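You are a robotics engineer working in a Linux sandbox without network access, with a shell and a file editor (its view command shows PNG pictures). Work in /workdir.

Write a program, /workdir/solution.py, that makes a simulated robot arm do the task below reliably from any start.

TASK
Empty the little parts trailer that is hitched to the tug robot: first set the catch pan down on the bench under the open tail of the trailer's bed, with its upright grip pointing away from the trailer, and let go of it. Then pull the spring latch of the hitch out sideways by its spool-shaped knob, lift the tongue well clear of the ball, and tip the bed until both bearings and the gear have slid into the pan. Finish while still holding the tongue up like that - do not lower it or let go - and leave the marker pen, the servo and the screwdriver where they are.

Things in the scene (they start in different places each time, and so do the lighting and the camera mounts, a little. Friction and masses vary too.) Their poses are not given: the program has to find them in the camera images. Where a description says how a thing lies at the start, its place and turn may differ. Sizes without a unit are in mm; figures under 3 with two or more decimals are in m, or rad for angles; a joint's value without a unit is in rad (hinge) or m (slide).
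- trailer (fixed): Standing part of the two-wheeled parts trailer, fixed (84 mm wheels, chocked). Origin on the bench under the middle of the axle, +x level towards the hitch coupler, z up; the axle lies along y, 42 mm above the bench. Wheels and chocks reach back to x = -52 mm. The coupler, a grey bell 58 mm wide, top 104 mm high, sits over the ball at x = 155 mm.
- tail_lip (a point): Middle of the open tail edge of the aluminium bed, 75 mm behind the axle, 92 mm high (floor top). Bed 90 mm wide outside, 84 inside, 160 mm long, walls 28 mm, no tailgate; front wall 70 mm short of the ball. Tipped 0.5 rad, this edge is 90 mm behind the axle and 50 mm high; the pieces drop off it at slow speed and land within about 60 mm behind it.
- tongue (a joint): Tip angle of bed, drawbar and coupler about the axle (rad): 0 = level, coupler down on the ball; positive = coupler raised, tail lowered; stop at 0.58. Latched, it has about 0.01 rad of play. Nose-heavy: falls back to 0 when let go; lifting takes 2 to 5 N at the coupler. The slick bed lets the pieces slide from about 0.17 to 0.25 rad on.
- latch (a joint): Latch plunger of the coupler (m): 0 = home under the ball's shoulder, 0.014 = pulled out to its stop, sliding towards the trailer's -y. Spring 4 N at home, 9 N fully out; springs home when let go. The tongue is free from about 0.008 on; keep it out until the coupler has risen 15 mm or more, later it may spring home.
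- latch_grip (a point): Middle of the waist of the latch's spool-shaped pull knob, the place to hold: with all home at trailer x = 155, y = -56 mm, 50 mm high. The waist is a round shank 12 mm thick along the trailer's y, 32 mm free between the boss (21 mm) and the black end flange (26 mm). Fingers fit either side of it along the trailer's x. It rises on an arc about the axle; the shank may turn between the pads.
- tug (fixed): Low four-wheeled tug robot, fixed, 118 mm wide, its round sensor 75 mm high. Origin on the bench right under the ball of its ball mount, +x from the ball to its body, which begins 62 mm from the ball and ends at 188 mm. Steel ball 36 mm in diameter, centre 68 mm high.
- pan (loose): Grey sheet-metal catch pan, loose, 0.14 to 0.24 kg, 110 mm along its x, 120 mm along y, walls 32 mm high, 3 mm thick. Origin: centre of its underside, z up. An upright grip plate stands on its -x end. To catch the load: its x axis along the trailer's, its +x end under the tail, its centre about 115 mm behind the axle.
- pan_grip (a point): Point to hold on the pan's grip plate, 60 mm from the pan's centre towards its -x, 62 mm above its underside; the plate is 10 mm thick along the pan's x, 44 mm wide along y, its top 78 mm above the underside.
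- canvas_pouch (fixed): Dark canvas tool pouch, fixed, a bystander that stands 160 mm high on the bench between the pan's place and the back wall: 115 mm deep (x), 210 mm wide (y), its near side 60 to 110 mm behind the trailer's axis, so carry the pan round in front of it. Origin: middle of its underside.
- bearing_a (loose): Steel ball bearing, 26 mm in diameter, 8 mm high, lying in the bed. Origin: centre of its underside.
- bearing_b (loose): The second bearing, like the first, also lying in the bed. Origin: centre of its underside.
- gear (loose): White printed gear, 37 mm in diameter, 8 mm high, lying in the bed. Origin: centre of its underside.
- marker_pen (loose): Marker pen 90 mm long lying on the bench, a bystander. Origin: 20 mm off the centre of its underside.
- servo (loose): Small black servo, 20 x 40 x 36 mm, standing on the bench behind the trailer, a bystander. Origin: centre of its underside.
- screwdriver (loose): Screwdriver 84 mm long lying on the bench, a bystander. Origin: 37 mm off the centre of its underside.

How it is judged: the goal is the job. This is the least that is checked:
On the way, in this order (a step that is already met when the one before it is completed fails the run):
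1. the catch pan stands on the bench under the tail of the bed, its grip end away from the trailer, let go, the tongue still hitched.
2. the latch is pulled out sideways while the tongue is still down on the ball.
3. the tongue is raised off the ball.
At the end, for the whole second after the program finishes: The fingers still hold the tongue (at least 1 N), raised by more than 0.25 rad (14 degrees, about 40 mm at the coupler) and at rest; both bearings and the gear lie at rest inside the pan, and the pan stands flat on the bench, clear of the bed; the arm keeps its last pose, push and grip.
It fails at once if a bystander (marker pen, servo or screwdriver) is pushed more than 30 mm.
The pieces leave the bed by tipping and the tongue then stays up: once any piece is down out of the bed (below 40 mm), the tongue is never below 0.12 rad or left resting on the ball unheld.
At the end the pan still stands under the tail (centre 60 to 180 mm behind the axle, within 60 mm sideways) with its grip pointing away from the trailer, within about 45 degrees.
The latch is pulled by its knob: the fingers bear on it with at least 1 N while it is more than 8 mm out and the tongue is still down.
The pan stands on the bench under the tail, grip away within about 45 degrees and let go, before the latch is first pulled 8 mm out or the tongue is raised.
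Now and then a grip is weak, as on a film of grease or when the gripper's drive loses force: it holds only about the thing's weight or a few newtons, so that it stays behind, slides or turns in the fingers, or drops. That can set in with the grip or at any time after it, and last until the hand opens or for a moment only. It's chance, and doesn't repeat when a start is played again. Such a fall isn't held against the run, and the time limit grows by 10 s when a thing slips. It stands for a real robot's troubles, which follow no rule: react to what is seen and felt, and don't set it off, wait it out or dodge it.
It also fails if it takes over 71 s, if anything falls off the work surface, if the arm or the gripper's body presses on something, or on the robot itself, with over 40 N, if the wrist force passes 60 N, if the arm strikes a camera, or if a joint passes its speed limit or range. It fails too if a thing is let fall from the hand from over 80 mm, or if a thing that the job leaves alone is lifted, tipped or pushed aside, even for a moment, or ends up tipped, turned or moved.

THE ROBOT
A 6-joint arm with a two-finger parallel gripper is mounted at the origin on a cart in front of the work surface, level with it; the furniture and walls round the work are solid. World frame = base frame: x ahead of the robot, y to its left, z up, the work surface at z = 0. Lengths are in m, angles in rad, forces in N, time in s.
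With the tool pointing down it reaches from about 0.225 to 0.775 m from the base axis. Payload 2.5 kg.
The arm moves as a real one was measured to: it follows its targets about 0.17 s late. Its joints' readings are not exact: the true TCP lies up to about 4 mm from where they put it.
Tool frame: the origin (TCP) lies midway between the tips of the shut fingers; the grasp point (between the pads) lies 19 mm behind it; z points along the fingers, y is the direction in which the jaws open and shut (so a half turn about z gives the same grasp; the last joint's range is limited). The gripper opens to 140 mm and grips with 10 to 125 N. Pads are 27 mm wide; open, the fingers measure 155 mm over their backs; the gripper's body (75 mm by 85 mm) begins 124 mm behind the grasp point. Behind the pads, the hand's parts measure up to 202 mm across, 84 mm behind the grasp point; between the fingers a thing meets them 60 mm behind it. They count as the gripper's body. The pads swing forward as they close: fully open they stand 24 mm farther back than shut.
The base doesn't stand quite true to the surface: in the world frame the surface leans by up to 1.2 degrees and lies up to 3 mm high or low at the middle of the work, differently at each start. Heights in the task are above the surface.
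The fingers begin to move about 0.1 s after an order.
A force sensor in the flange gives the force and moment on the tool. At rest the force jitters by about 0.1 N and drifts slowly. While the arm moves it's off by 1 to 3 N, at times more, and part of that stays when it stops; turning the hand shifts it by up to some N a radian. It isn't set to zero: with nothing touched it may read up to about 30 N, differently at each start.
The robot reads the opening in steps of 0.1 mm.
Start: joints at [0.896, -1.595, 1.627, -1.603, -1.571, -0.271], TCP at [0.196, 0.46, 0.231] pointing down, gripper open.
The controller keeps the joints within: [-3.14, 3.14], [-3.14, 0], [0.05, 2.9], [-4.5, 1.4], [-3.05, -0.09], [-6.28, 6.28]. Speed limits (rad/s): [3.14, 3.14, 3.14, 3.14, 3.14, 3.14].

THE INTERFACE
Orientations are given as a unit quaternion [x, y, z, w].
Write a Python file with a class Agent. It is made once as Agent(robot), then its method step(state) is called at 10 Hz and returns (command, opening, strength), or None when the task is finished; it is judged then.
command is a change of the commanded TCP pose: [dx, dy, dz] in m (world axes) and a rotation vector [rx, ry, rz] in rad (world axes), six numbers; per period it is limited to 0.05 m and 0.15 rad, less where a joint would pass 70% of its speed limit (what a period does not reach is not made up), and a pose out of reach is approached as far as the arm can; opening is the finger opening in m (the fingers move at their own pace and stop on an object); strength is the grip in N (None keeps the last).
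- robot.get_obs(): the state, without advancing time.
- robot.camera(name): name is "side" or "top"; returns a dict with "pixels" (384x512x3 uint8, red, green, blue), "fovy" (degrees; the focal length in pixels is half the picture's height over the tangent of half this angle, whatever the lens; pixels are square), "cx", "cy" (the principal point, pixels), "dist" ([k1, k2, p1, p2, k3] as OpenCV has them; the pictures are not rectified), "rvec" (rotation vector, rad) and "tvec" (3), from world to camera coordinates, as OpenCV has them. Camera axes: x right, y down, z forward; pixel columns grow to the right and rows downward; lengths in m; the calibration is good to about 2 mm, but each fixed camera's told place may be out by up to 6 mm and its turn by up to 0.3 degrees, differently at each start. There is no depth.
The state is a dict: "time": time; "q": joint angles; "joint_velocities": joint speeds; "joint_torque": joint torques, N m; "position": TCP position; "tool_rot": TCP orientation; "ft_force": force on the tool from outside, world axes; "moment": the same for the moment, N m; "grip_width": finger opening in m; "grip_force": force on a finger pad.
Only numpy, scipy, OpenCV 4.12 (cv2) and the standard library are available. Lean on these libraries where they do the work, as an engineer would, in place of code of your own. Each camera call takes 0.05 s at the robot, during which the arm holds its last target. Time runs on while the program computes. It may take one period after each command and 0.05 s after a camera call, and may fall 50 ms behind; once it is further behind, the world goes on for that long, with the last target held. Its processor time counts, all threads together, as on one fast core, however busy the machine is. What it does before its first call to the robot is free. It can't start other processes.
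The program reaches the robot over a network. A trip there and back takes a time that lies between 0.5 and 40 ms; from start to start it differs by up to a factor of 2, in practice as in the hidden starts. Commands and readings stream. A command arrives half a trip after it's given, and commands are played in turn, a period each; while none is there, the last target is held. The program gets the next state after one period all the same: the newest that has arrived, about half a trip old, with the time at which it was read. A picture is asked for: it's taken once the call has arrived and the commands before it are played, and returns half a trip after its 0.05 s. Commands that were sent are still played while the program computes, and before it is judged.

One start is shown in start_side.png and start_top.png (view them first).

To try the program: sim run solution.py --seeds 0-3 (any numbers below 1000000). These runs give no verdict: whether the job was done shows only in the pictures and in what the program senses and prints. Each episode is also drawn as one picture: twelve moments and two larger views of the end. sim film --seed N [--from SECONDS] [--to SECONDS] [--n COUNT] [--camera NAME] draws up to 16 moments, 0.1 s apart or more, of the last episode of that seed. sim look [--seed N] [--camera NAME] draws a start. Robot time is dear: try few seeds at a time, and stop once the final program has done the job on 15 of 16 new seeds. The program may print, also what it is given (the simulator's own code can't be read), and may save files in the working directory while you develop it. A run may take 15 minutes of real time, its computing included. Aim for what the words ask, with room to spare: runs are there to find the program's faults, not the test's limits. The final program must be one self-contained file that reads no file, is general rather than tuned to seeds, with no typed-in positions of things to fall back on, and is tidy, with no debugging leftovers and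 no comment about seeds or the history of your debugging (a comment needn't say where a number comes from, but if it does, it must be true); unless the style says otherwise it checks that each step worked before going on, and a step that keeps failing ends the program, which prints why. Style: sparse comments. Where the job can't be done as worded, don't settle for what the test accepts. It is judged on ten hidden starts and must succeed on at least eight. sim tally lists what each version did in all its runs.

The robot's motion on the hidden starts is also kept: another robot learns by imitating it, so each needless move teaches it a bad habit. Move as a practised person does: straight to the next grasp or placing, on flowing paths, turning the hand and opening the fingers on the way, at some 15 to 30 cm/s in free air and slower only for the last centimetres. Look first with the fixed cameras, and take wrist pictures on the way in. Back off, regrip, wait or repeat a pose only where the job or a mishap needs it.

View /workdir/start_side.png

View /workdir/start_top.png

```bash
cd /workdir; ls -la; sim --help; sim run --help; sim look --help; sim film --help; nproc; python3 -V; pip list 2>/dev/null
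```

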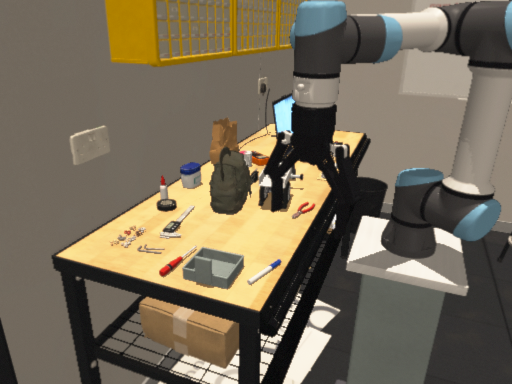

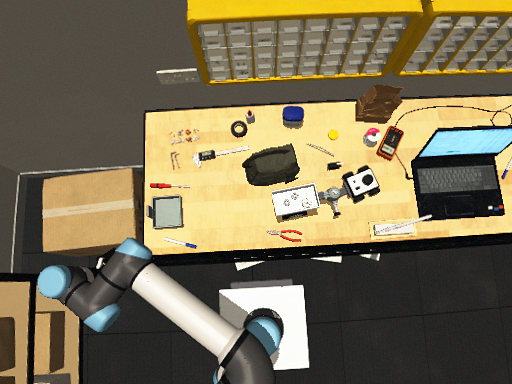

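```text
total 588
drwxr-xr-x  3 agent agent   4096 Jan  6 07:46 .
drwxr-xr-x 23 root  root    4096 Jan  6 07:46 ..
drwxr-xr-x  2 agent agent   4096 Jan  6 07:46 pics
-rw-r--r--  1 agent agent 265860 Jan  1  1970 start_side.png
-rw-r--r--  1 agent agent 319903 Jan  1  1970 start_top.png
usage: sim [-h] {run,look,film,tally} ...

positional arguments:
  {run,look,film,tally}

options:
  -h, --help            show this help message and exit
usage: sim run [-h] [--seeds SEEDS] [--film] program

positional arguments:
  program

options:
  -h, --help     show this help message and exit
  --seeds SEEDS
  --film
usage: sim look [-h] [--seed SEED] [--camera CAMERA]

options:
  -h, --help       show this help message and exit
  --seed SEED
  --camera CAMERA
usage: sim film [-h] [--seed SEED] [--from START] [--to STOP] [--n N]
                [--camera CAMERA]

options:
  -h, --help       show this help message and exit
  --seed SEED
  --from START
  --to STOP
  --n N
  --camera CAMERA
4
Python 3.13.15
```

```bash
cd /workdir; ls pics; python3 -c "
import cv2,scipy,numpy
print(cv2.__version__,scipy.__version__,numpy.__version__)
im=cv2.imread('start_top.png');print(im.shape)
cv2.imwrite('/tmp/a.png',cv2.resize(im[130:260,135:400],None,fx=5,fy=5,interpolation=cv2.INTER_CUBIC))
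im=cv2.imread('start_side.png')
cv2.imwrite('/tmp/b.png',cv2.resize(im[130:310,140:380],None,fx=5,fy=5,interpolation=cv2.INTER_CUBIC))
"; sim look --seed 1; sim tally
```

View /tmp/a.png

View /tmp/b.png

```text
4.12.0 1.16.1 2.3.5
(384, 512, 3)
picture: /workdir/pics/look_1.png
no runs yet
```

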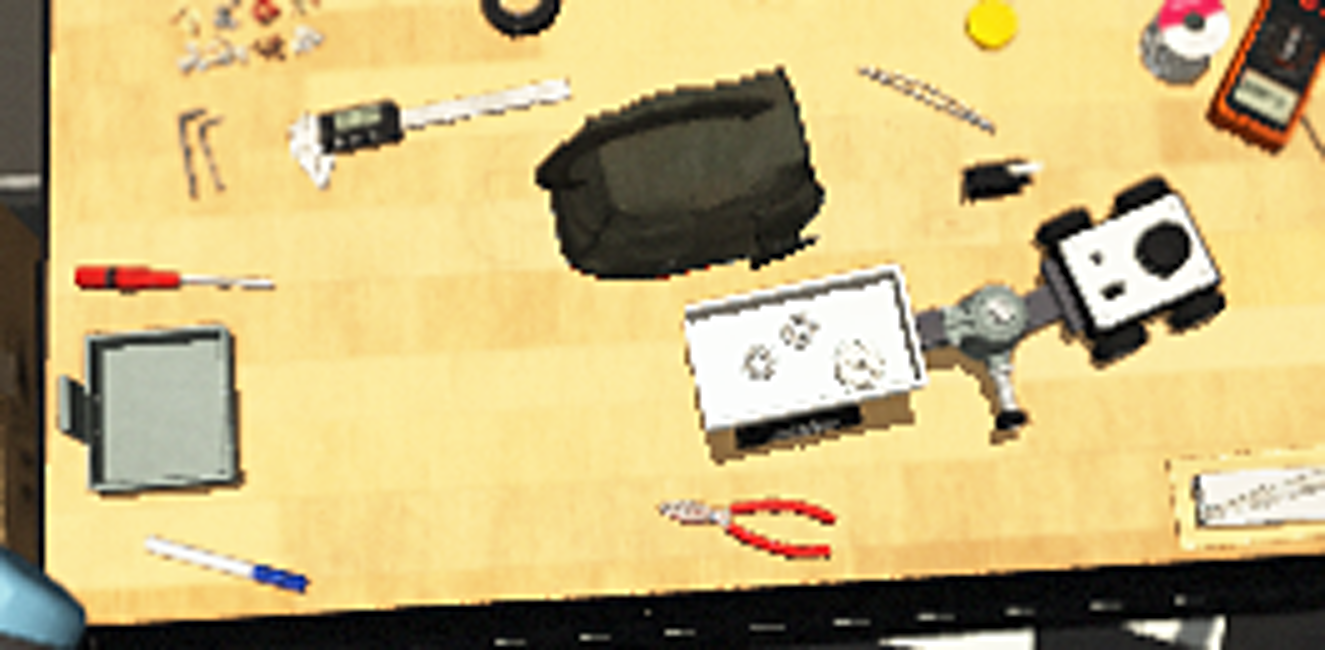

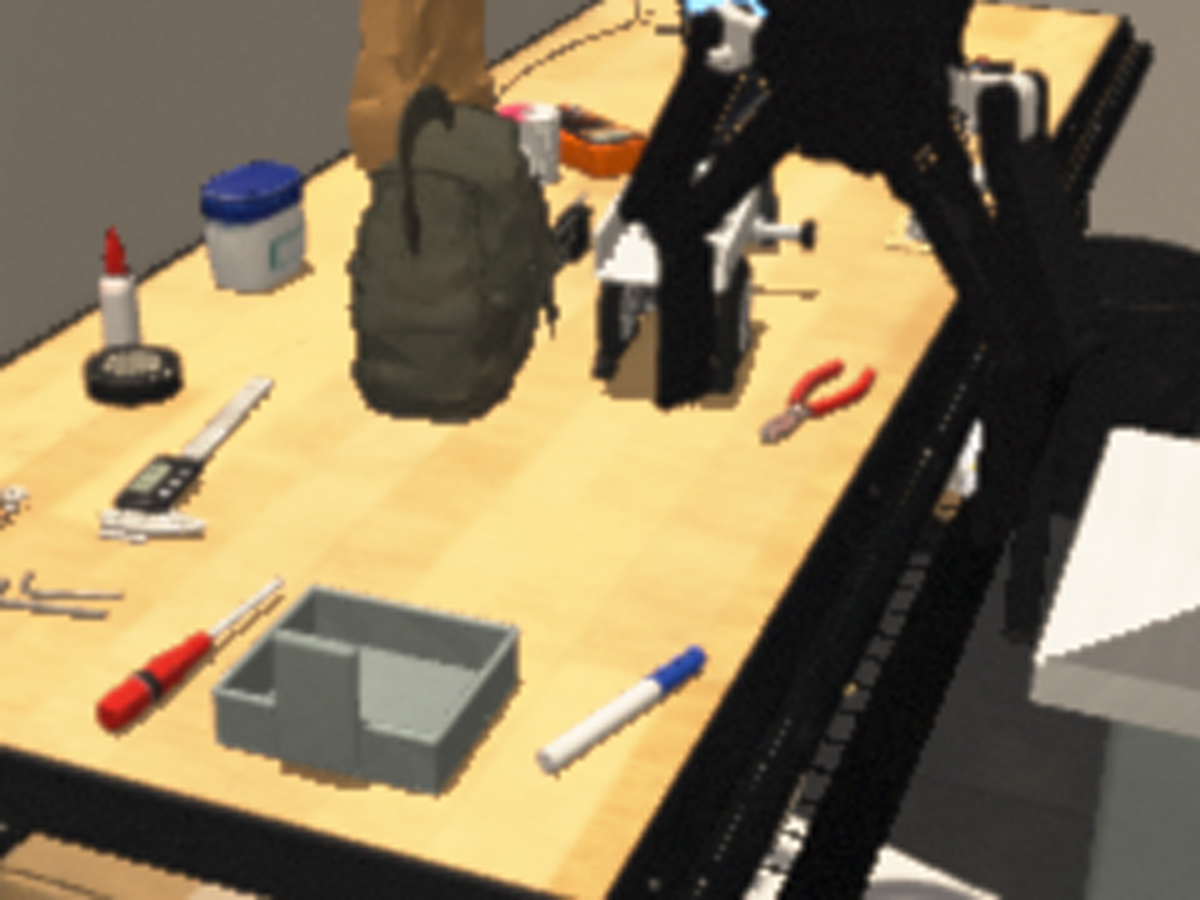

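```bash
cd /workdir; mkdir -p data; cat > grab.py <<'E'
import pickle,time,os,numpy as np
class Agent:
    def __init__(s,robot):
        s.r=robot
    def step(s,st):
        d={'st':st,'top':s.r.camera('top'),'side':s.r.camera('side'),'top2':s.r.camera('top')}
        n=len(os.listdir('/workdir/data'))
        pickle.dump(d,open('/workdir/data/%03d.pkl'%n,'wb'))
        if n<2:
            print(st)
            for c in('top','side'):print({k:v for k,v in d[c].items() if k!='pixels'})
        return None
E
time sim run grab.py --seeds 0-23; ls data pics
```

```text
seed 0: ran (1.49 s)
  peaks (forces smoothed over 0.04 s; joint_speed as a share of its limit): {'wrist_N': 0.02, 'joint_speed': 0.0}
seed 1: ran (1.47 s)
  peaks (forces smoothed over 0.04 s; joint_speed as a share of its limit): {'wrist_N': 0.02, 'joint_speed': 0.0}
  printed:
    {'time': 0.0, 'q': array([ 0.895704, -1.5945  ,  1.6272  , -1.6035  , -1.5708  , -0.271296]), 'joint_velocities': array([-7.49736905e-05,  2.47545878e-04, -2.05380430e-04, -5.80263728e-04,
            1.60068366e-03,  4.90329597e-04]), 'joint_torque': array([-4.32886262e-01, -2.22149489e+01, -2.37079721e+01, -2.69644952e+00,
            3.92212490e-03,  3.72619553e-02]), 'position': array([0.19645336, 0.45979836, 0.23119886]), 'tool_rot': array([8.34539447e-01, 5.50948193e-01, 2.31194421e-06, 1.18369415e-06]), 'ft_force': array([ 0.67448199, -5.78585158, -2.43194005]), 'moment': array([-0.04859236,  0.03064699, -0.06585777]), 'grip_force': 0.0, 'grip_width': 0.14003000000000002}
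    {'fovy': 53.173302004966374, 'cx': 262.5498760285456, 'cy': 188.65988645811387, 'dist': array([-0.08567849,  0.        ,  0.        ,  0.        ,  0.        ]), 'rvec': array([ 2.11109775, -2.15068226,  0.19549641]), 'tvec': array([-0.00905139,  0.48282948,  1.40461128])}
    {'fovy': 50.60186077379425, 'cx': 251.53083122830182, 'cy': 190.57511665682983, 'dist': array([-0.0079852,  0.       ,  0.       ,  0.       ,  0.       ]), 'rvec': array([ 0.42596043, -2.43852372,  1.62539678]), 'tvec': array([0.44542344, 0.14595392, 1.19862517])}
seed 2: ran (1.49 s)
  peaks (forces smoothed over 0.04 s; joint_speed as a share of its limit): {'wrist_N': 0.02, 'joint_speed': 0.0}
seed 3: ran (1.48 s)
  peaks (forces smoothed over 0.04 s; joint_speed as a share of its limit): {'wrist_N': 0.02, 'joint_speed': 0.0}
  printed:
    {'time': 0.0, 'q': array([ 0.895704, -1.5945  ,  1.6272  , -1.6035  , -1.5708  , -0.271296]), 'joint_velocities': array([-0.00021833,  0.00057311, -0.00011049,  0.00059859, -0.00010803,
           -0.00031386]), 'joint_torque': array([ 5.36342927e-01, -2.35206877e+01, -2.36634543e+01, -2.60431145e+00,
            2.82042932e-02, -5.72628060e-03]), 'position': array([0.19645336, 0.45979836, 0.23119886]), 'tool_rot': array([8.34539447e-01, 5.50948193e-01, 2.31194421e-06, 1.18369415e-06]), 'ft_force': array([2.78405881, 0.27309826, 0.81528253]), 'moment': array([-0.00062698, -0.03801023, -0.0100608 ]), 'grip_force': 0.0, 'grip_width': 0.14003000000000002}
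    {'fovy': 53.173302004966374, 'cx': 262.5498760285456, 'cy': 188.65988645811387, 'dist': array([-0.08567849,  0.        ,  0.        ,  0.        ,  0.        ]), 'rvec': array([ 2.11898772, -2.08527837,  0.22599083]), 'tvec': array([-0.02223564,  0.49340532,  1.40479863])}
    {'fovy': 50.60186077379425, 'cx': 251.53083122830182, 'cy': 190.57511665682983, 'dist': array([-0.0079852,  0.       ,  0.       ,  0.       ,  0.       ]), 'rvec': array([ 0.47835145, -2.39794299,  1.61501722]), 'tvec': array([0.45799167, 0.14676226, 1.17169961])}
seed 4: ran (1.49 s)
  peaks (forces smoothed over 0.04 s; joint_speed as a share of its limit): {'wrist_N': 0.02, 'joint_speed': 0.0}
seed 5: ran (1.48 s)
  peaks (forces smoothed over 0.04 s; joint_speed as a share of its limit): {'wrist_N': 0.03, 'joint_speed': 0.0}
seed 6: ran (1.47 s)
  peaks (forces smoothed over 0.04 s; joint_speed as a share of its limit): {'wrist_N': 0.02, 'joint_speed': 0.0}
seed 7: ran (1.49 s)
  peaks (forces smoothed over 0.04 s; joint_speed as a share of its limit): {'wrist_N': 0.02, 'joint_speed': 0.0}
seed 8: ran (1.48 s)
  peaks (forces smoothed over 0.04 s; joint_speed as a share of its limit): {'wrist_N': 0.03, 'joint_speed': 0.0}
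seed 9: ran (1.48 s)
  peaks (forces smoothed over 0.04 s; joint_speed as a share of its limit): {'wrist_N': 0.02, 'joint_speed': 0.0}
seed 10: ran (1.47 s)
  peaks (forces smoothed over 0.04 s; joint_speed as a share of its limit): {'wrist_N': 0.03, 'joint_speed': 0.0}
seed 11: ran (1.47 s)
  peaks (forces smoothed over 0.04 s; joint_speed as a share of its limit): {'wrist_N': 0.03, 'joint_speed': 0.0}
seed 12: ran (1.49 s)
  peaks (forces smoothed over 0.04 s; joint_speed as a share of its limit): {'wrist_N': 0.02, 'joint_speed': 0.0}
seed 13: ran (1.47 s)
  peaks (forces smoothed over 0.04 s; joint_speed as a share of its limit): {'wrist_N': 0.02, 'joint_speed': 0.0}
seed 14: ran (1.49 s)
  peaks (forces smoothed over 0.04 s; joint_speed as a share of its limit): {'wrist_N': 0.03, 'joint_speed': 0.0}
seed 15: ran (1.49 s)
  peaks (forces smoothed over 0.04 s; joint_speed as a share of its limit): {'wrist_N': 0.04, 'joint_speed': 0.0}
seed 16: ran (1.49 s)
  peaks (forces smoothed over 0.04 s; joint_speed as a share of its limit): {'wrist_N': 0.02, 'joint_speed': 0.0}
seed 17: ran (1.47 s)
  peaks (forces smoothed over 0.04 s; joint_speed as a share of its limit): {'wrist_N': 0.02, 'joint_speed': 0.0}
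seed 18: ran (1.48 s)
  peaks (forces smoothed over 0.04 s; joint_speed as a share of its limit): {'wrist_N': 0.02, 'joint_speed': 0.0}
seed 19: ran (1.47 s)
  peaks (forces smoothed over 0.04 s; joint_speed as a share of its limit): {'wrist_N': 0.02, 'joint_speed': 0.0}
seed 20: ran (1.48 s)
  peaks (forces smoothed over 0.04 s; joint_speed as a share of its limit): {'wrist_N': 0.02, 'joint_speed': 0.0}
seed 21: ran (1.48 s)
  peaks (forces smoothed over 0.04 s; joint_speed as a share of its limit): {'wrist_N': 0.03, 'joint_speed': 0.0}
seed 22: ran (1.47 s)
  peaks (forces smoothed over 0.04 s; joint_speed as a share of its limit): {'wrist_N': 0.02, 'joint_speed': 0.0}
seed 23: ran (1.49 s)
  peaks (forces smoothed over 0.04 s; joint_speed as a share of its limit): {'wrist_N': 0.02, 'joint_speed': 0.0}
24 run
data:
000.pkl
001.pkl
002.pkl
003.pkl
004.pkl
005.pkl
006.pkl
007.pkl
008.pkl
009.pkl
010.pkl
011.pkl
012.pkl
013.pkl
014.pkl
015.pkl
016.pkl
017.pkl
018.pkl
019.pkl
020.pkl
021.pkl
022.pkl
023.pkl

pics:
look_1.png

real	0m30.024s
user	0m0.021s
sys	0m0.008s
```

```bash
cd /workdir; cat > /tmp/m.py <<'E'
import pickle,glob,cv2,numpy as np
D=[pickle.load(open(f,'rb')) for f in sorted(glob.glob('data/*.pkl'))]
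for k in range(2):
  ims=[cv2.resize(d['top']['pixels'][110:280,120:420,::-1],None,fx=2,fy=2,interpolation=cv2.INTER_CUBIC) for d in D[k*12:k*12+12]]
  cv2.imwrite(f'/tmp/t{k}.png',np.vstack([np.hstack(ims[i:i+3]) for i in range(0,12,3)]))
ims=[cv2.resize(d['side']['pixels'][120:320,120:380,::-1],None,fx=1.75,fy=1.75,interpolation=cv2.INTER_CUBIC) for d in D[:16]]
cv2.imwrite(f'/tmp/s.png',np.vstack([np.hstack(ims[i:i+4]) for i in range(0,16,4)]))
for d in D:
  o=[]
  for c in('top','side'):
    R=cv2.Rodrigues(d[c]['rvec'])[0];o.append((-R.T@d[c]['tvec']).round(3))
  print(o,d['top']['fovy'],d['top']['dist'][0],np.std(d['top']['pixels'].astype(float)-d['top2']['pixels']))
E
python3 /tmp/m.py
```

View /tmp/t0.png

View /tmp/t1.png

View /tmp/s.png

```text
[array([ 0.227, -0.008,  1.468]), array([0.075, 1.14 , 0.593])] 53.173302004966374 -0.08567849008102392 2.4027979242905486
[array([ 0.175, -0.026,  1.479]), array([0.036, 1.128, 0.575])] 53.173302004966374 -0.08567849008102392 2.376639392157467
[array([ 0.203, -0.015,  1.471]), array([0.048, 1.127, 0.58 ])] 53.173302004966374 -0.08567849008102392 2.3748027396613693
[array([ 0.184, -0.038,  1.49 ]), array([0.068, 1.126, 0.597])] 53.173302004966374 -0.08567849008102392 2.3683049575380632
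[array([ 0.18 , -0.037,  1.489]), array([0.077, 1.119, 0.593])] 53.173302004966374 -0.08567849008102392 2.4173297059656695
[array([ 0.222, -0.006,  1.466]), array([0.061, 1.142, 0.592])] 53.173302004966374 -0.08567849008102392 2.3964398623528114
[array([ 0.208, -0.035,  1.497]), array([0.059, 1.127, 0.602])] 53.173302004966374 -0.08567849008102392 2.416926381662897
[array([ 0.19 , -0.024,  1.459]), array([0.044, 1.106, 0.574])] 53.173302004966374 -0.08567849008102392 2.5037312257723174
[array([ 0.197, -0.005,  1.491]), array([0.074, 1.118, 0.568])] 53.173302004966374 -0.08567849008102392 2.3973769189175274
[array([ 0.212, -0.026,  1.499]), array([0.07 , 1.15 , 0.581])] 53.173302004966374 -0.08567849008102392 2.268341985408505
[array([ 0.189, -0.002,  1.484]), array([0.08 , 1.143, 0.582])] 53.173302004966374 -0.08567849008102392 2.3978485551983417
[array([ 0.169, -0.003,  1.456]), array([0.049, 1.135, 0.556])] 53.173302004966374 -0.08567849008102392 2.419951867504467
[array([ 0.164, -0.004,  1.49 ]), array([0.063, 1.128, 0.569])] 53.173302004966374 -0.08567849008102392 2.3803621558190344
[array([ 0.166, -0.004,  1.458]), array([0.076, 1.152, 0.556])] 53.173302004966374 -0.08567849008102392 2.3458886907357375
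[array([ 0.22 , -0.033,  1.473]), array([0.082, 1.113, 0.58 ])] 53.173302004966374 -0.08567849008102392 2.297519586176742
[array([ 0.178, -0.049,  1.457]), array([0.078, 1.108, 0.596])] 53.173302004966374 -0.08567849008102392 2.281573636000035
[array([ 0.194, -0.026,  1.459]), array([0.055, 1.105, 0.601])] 53.173302004966374 -0.08567849008102392 2.4102244822297663
[array([ 0.149, -0.028,  1.483]), array([0.043, 1.13 , 0.597])] 53.173302004966374 -0.08567849008102392 2.431777180838013
[array([ 0.181, -0.004,  1.496]), array([0.083, 1.13 , 0.577])] 53.173302004966374 -0.08567849008102392 2.402979517923865
[array([ 0.167, -0.035,  1.486]), array([0.049, 1.142, 0.575])] 53.173302004966374 -0.08567849008102392 2.390224462324984
[array([0.192, 0.014, 1.484]), array([0.059, 1.127, 0.578])] 53.173302004966374 -0.08567849008102392 2.4024330132316183
[array([ 0.229, -0.008,  1.504]), array([0.076, 1.151, 0.554])] 53.173302004966374 -0.08567849008102392 2.3439020405415443
[array([0.176, 0.005, 1.491]), array([0.057, 1.138, 0.562])] 53.173302004966374 -0.08567849008102392 2.5192613091127645
[array([ 0.217, -0.01 ,  1.498]), array([0.059, 1.118, 0.569])] 53.173302004966374 -0.08567849008102392 2.388635518045233
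```

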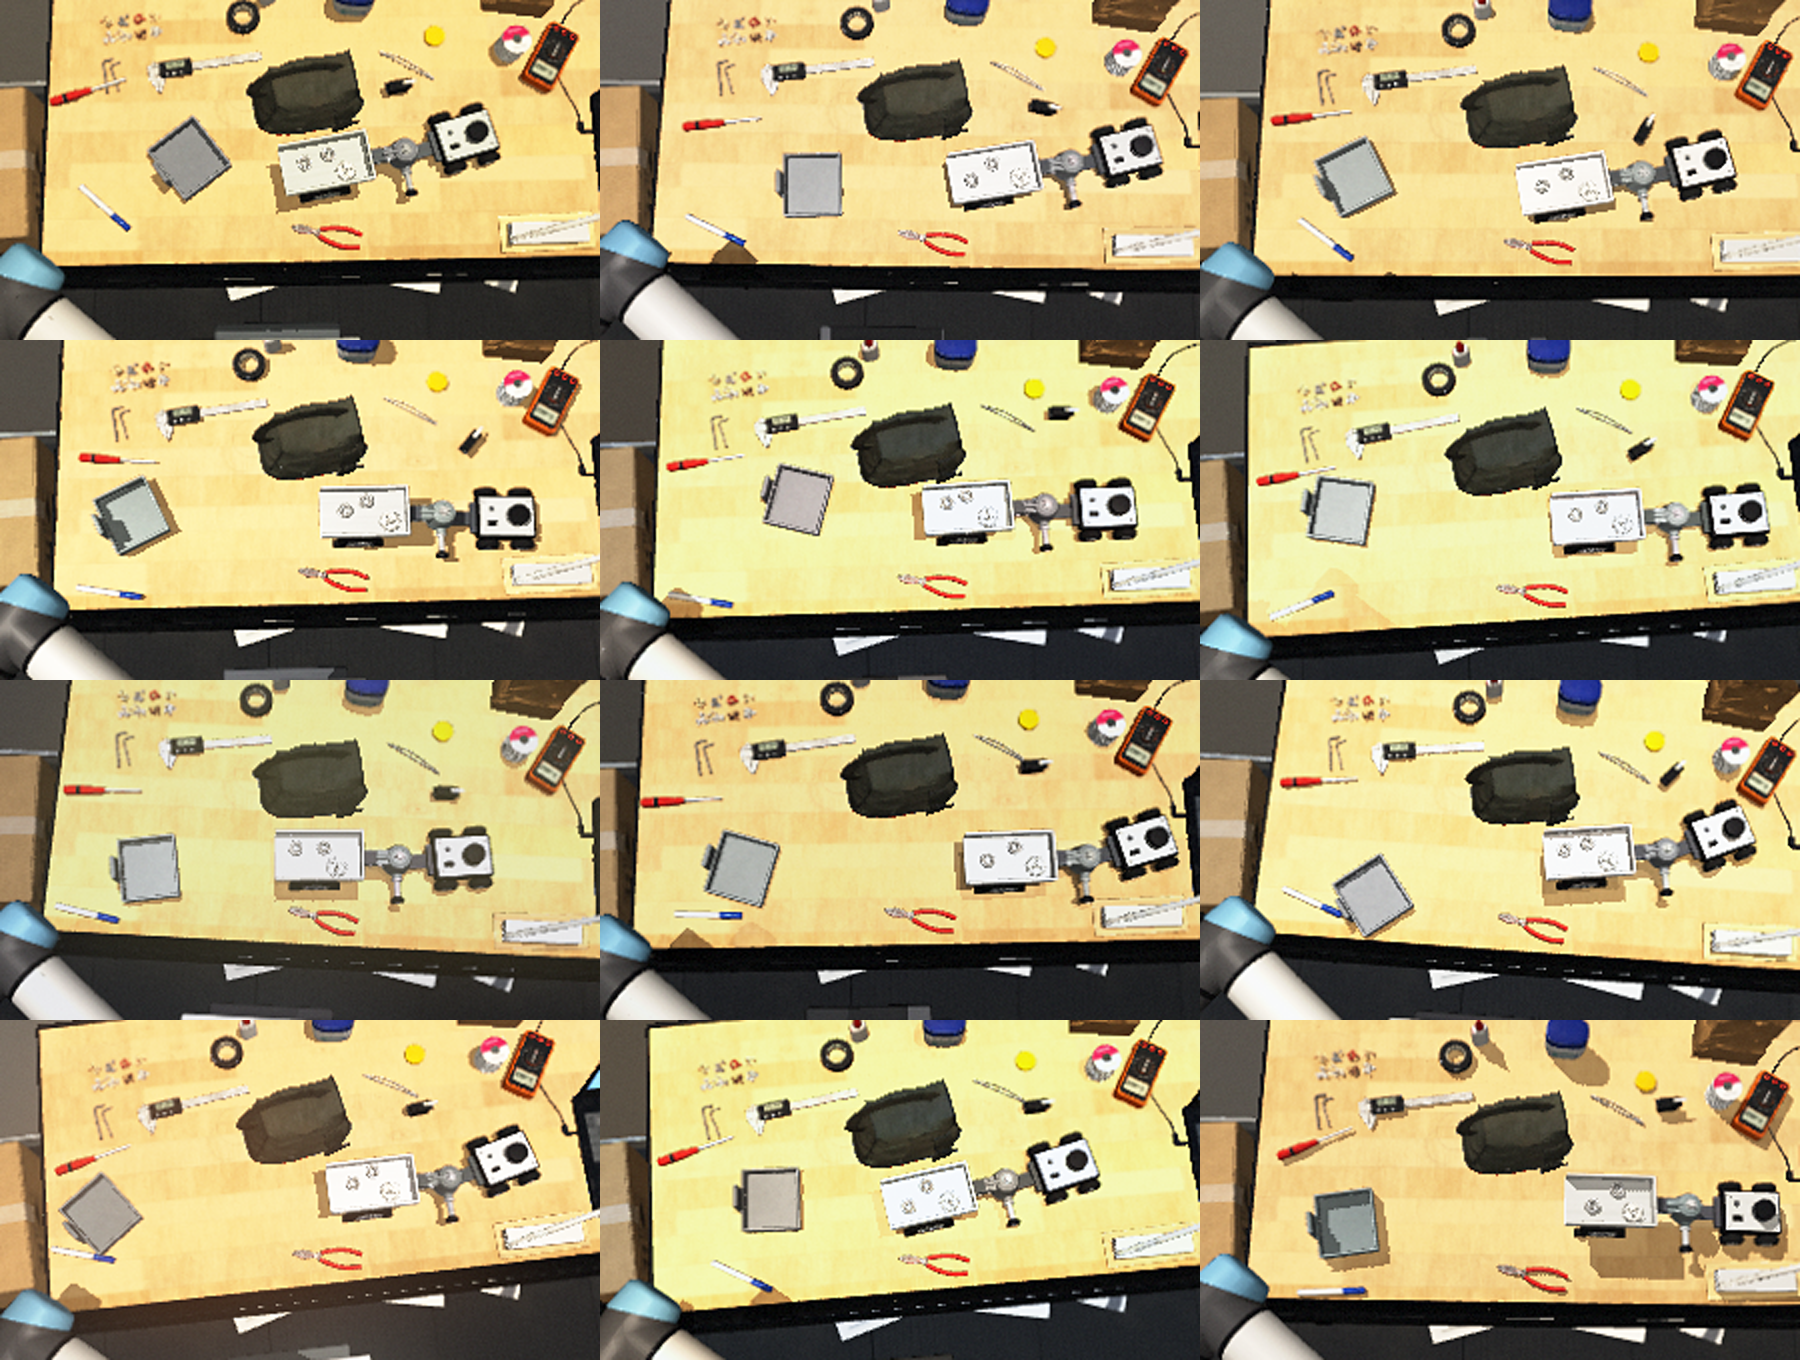

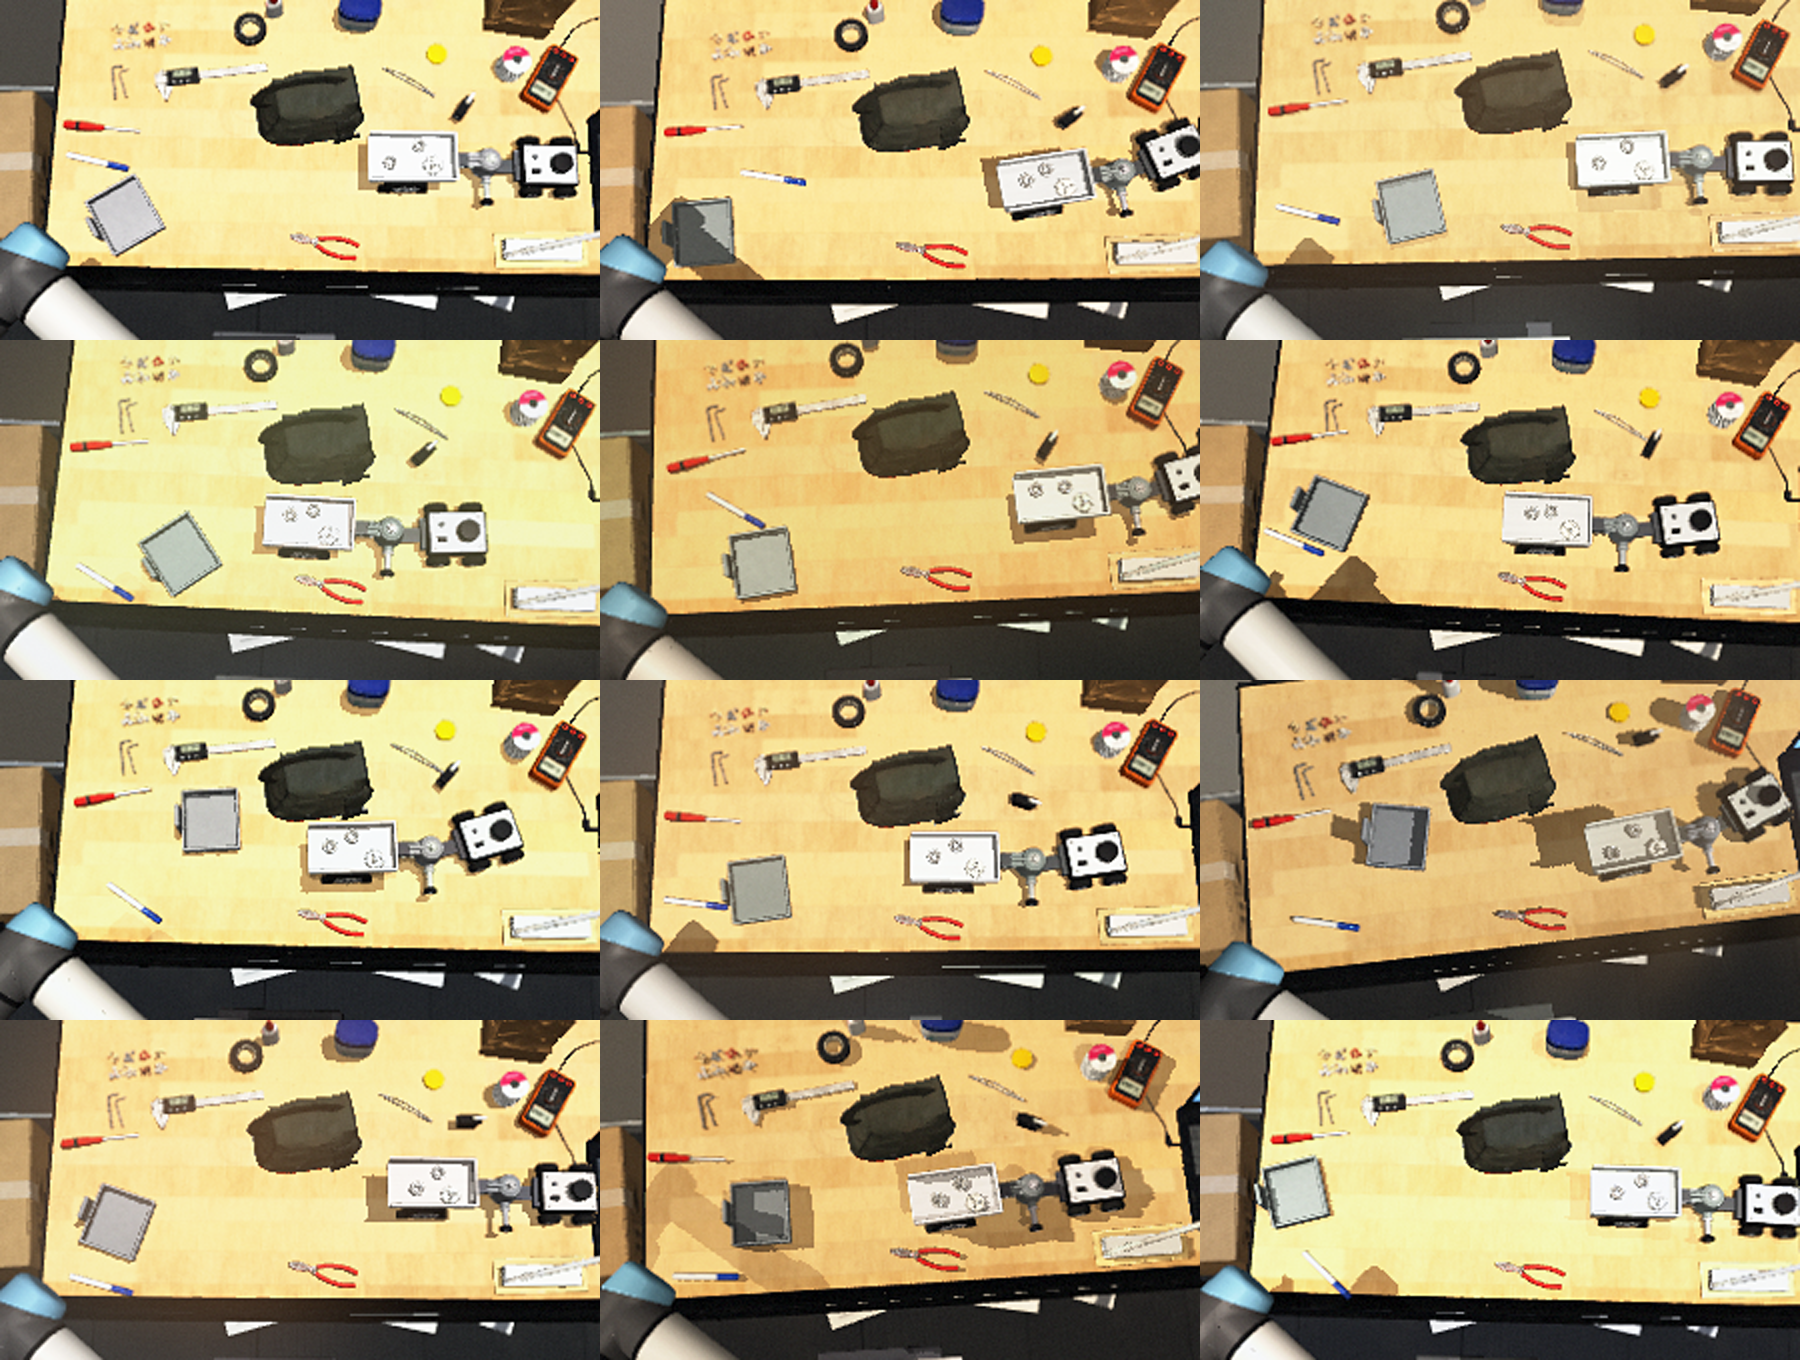

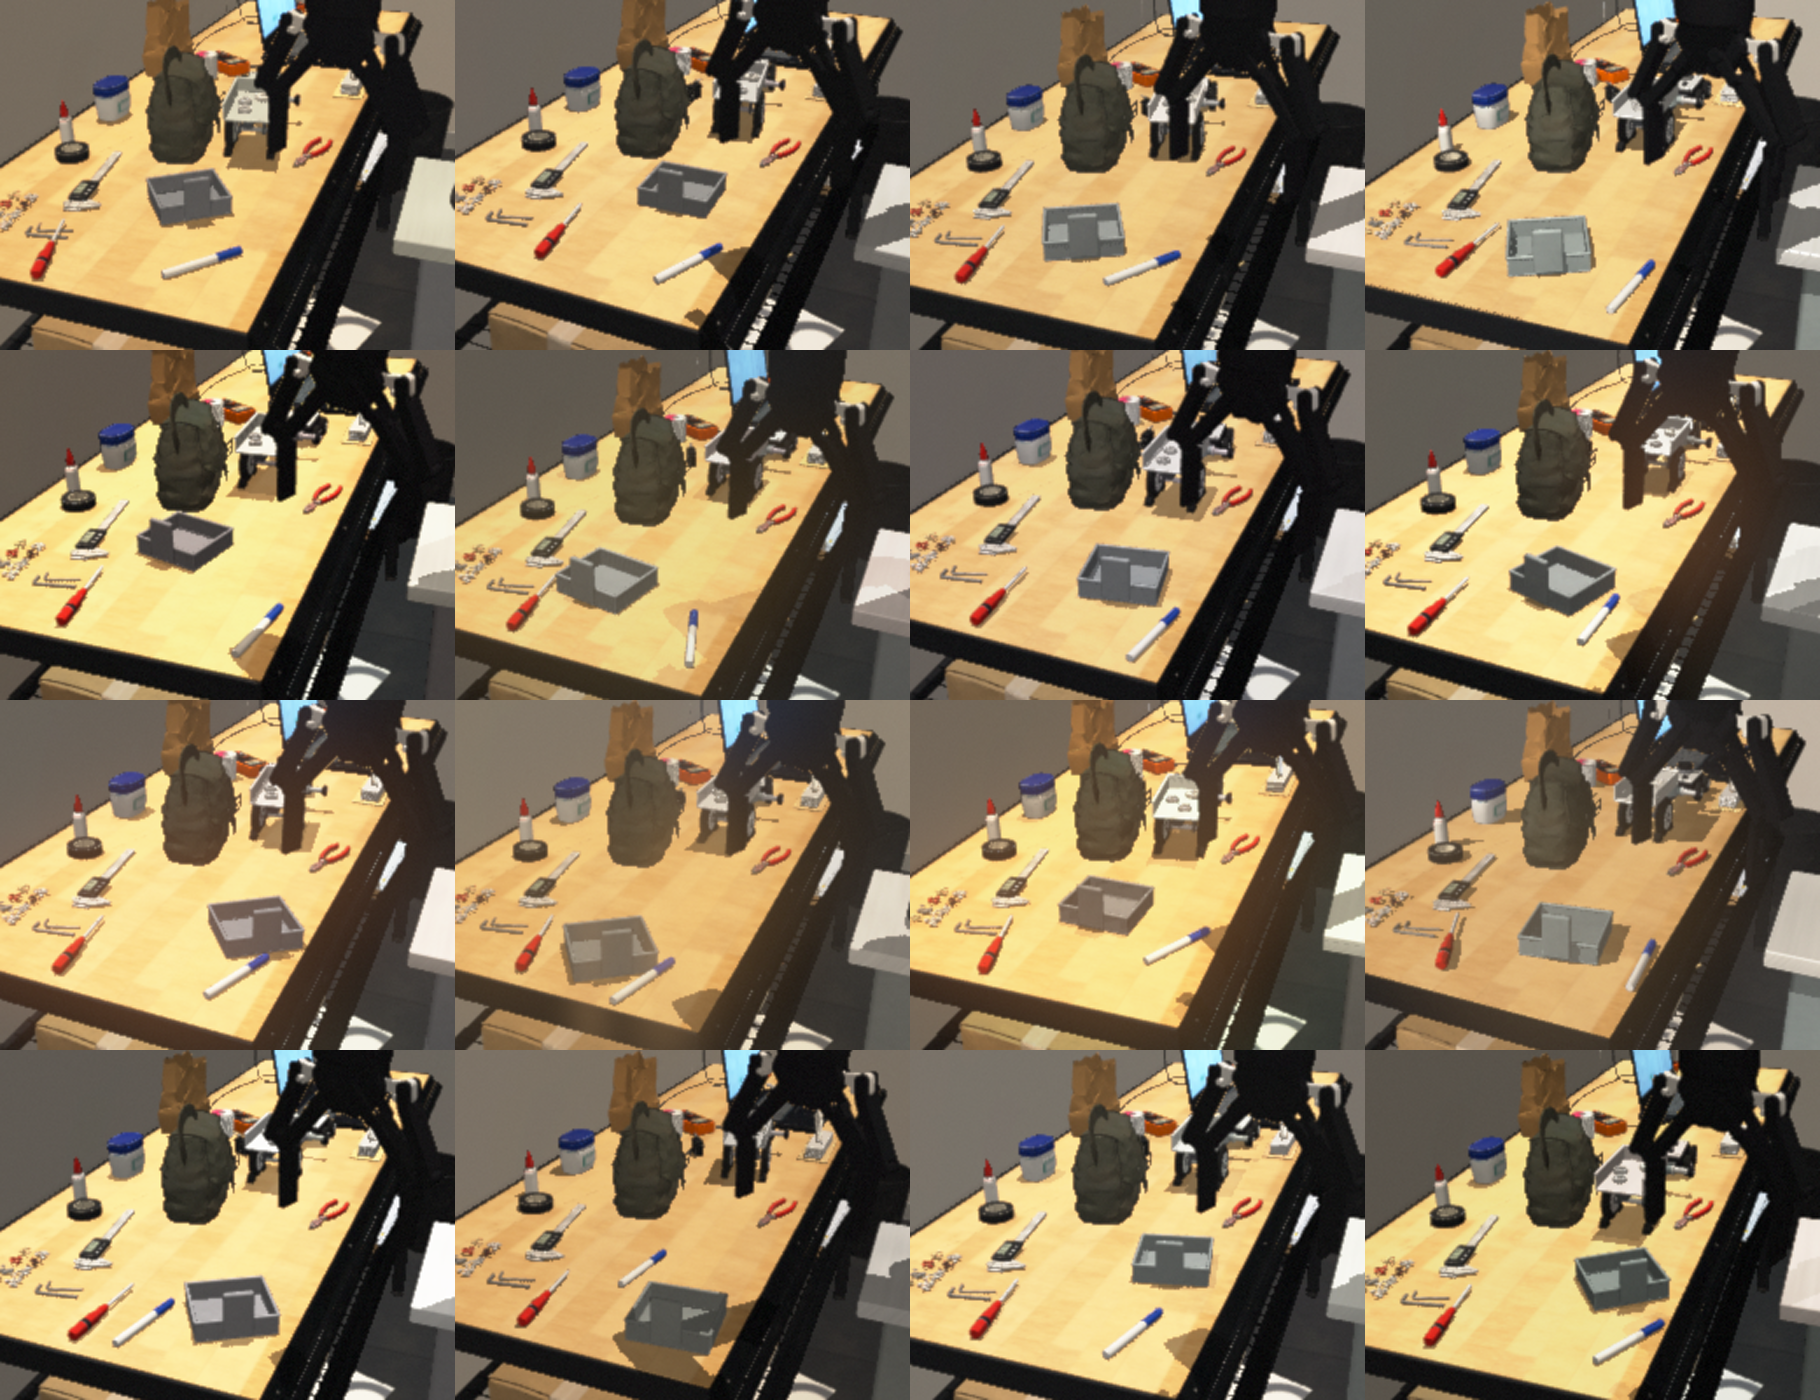

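```bash
cd /workdir; cat > /tmp/c.py <<'E'
import pickle,glob,cv2,numpy as np
D=[pickle.load(open(f,'rb')) for f in sorted(glob.glob('/workdir/data/*.pkl'))]
def K(c):
    f=192/np.tan(np.radians(c['fovy'])/2);return np.array([[f,0,c['cx']],[0,f,c['cy']],[0,0,1]])
def proj(c,P): return cv2.projectPoints(np.asarray(P,float).reshape(-1,3),c['rvec'],c['tvec'],K(c),c['dist'])[0][:,0]
E
cat > /tmp/m.py <<'E'
import sys;sys.path.insert(0,'/tmp')
from c import *
rows=[]
for i in (5,13,20,22):
    im=D[i]['top']['pixels'][160:250,140:420]
    f=im.astype(np.float32)
    r=(f[...,2]+12)/(np.maximum(f[...,0],f[...,1])+12)
    g=np.clip((r-.4)/.7*255,0,255).astype(np.uint8)
    rows.append(np.hstack([im[...,::-1],np.dstack([g]*3)]))
cv2.imwrite('/tmp/a.png',cv2.resize(np.vstack(rows),None,fx=3.5,fy=3.5,interpolation=cv2.INTER_NEAREST))
cv2.imwrite('/tmp/b.png',cv2.resize(np.vstack([D[i]['top']['pixels'][172:232,250:380,::-1] for i in (6,15)]),None,fx=12,fy=12,interpolation=cv2.INTER_NEAREST))
E
python3 /tmp/m.py
```

View /tmp/a.png

View /tmp/b.png

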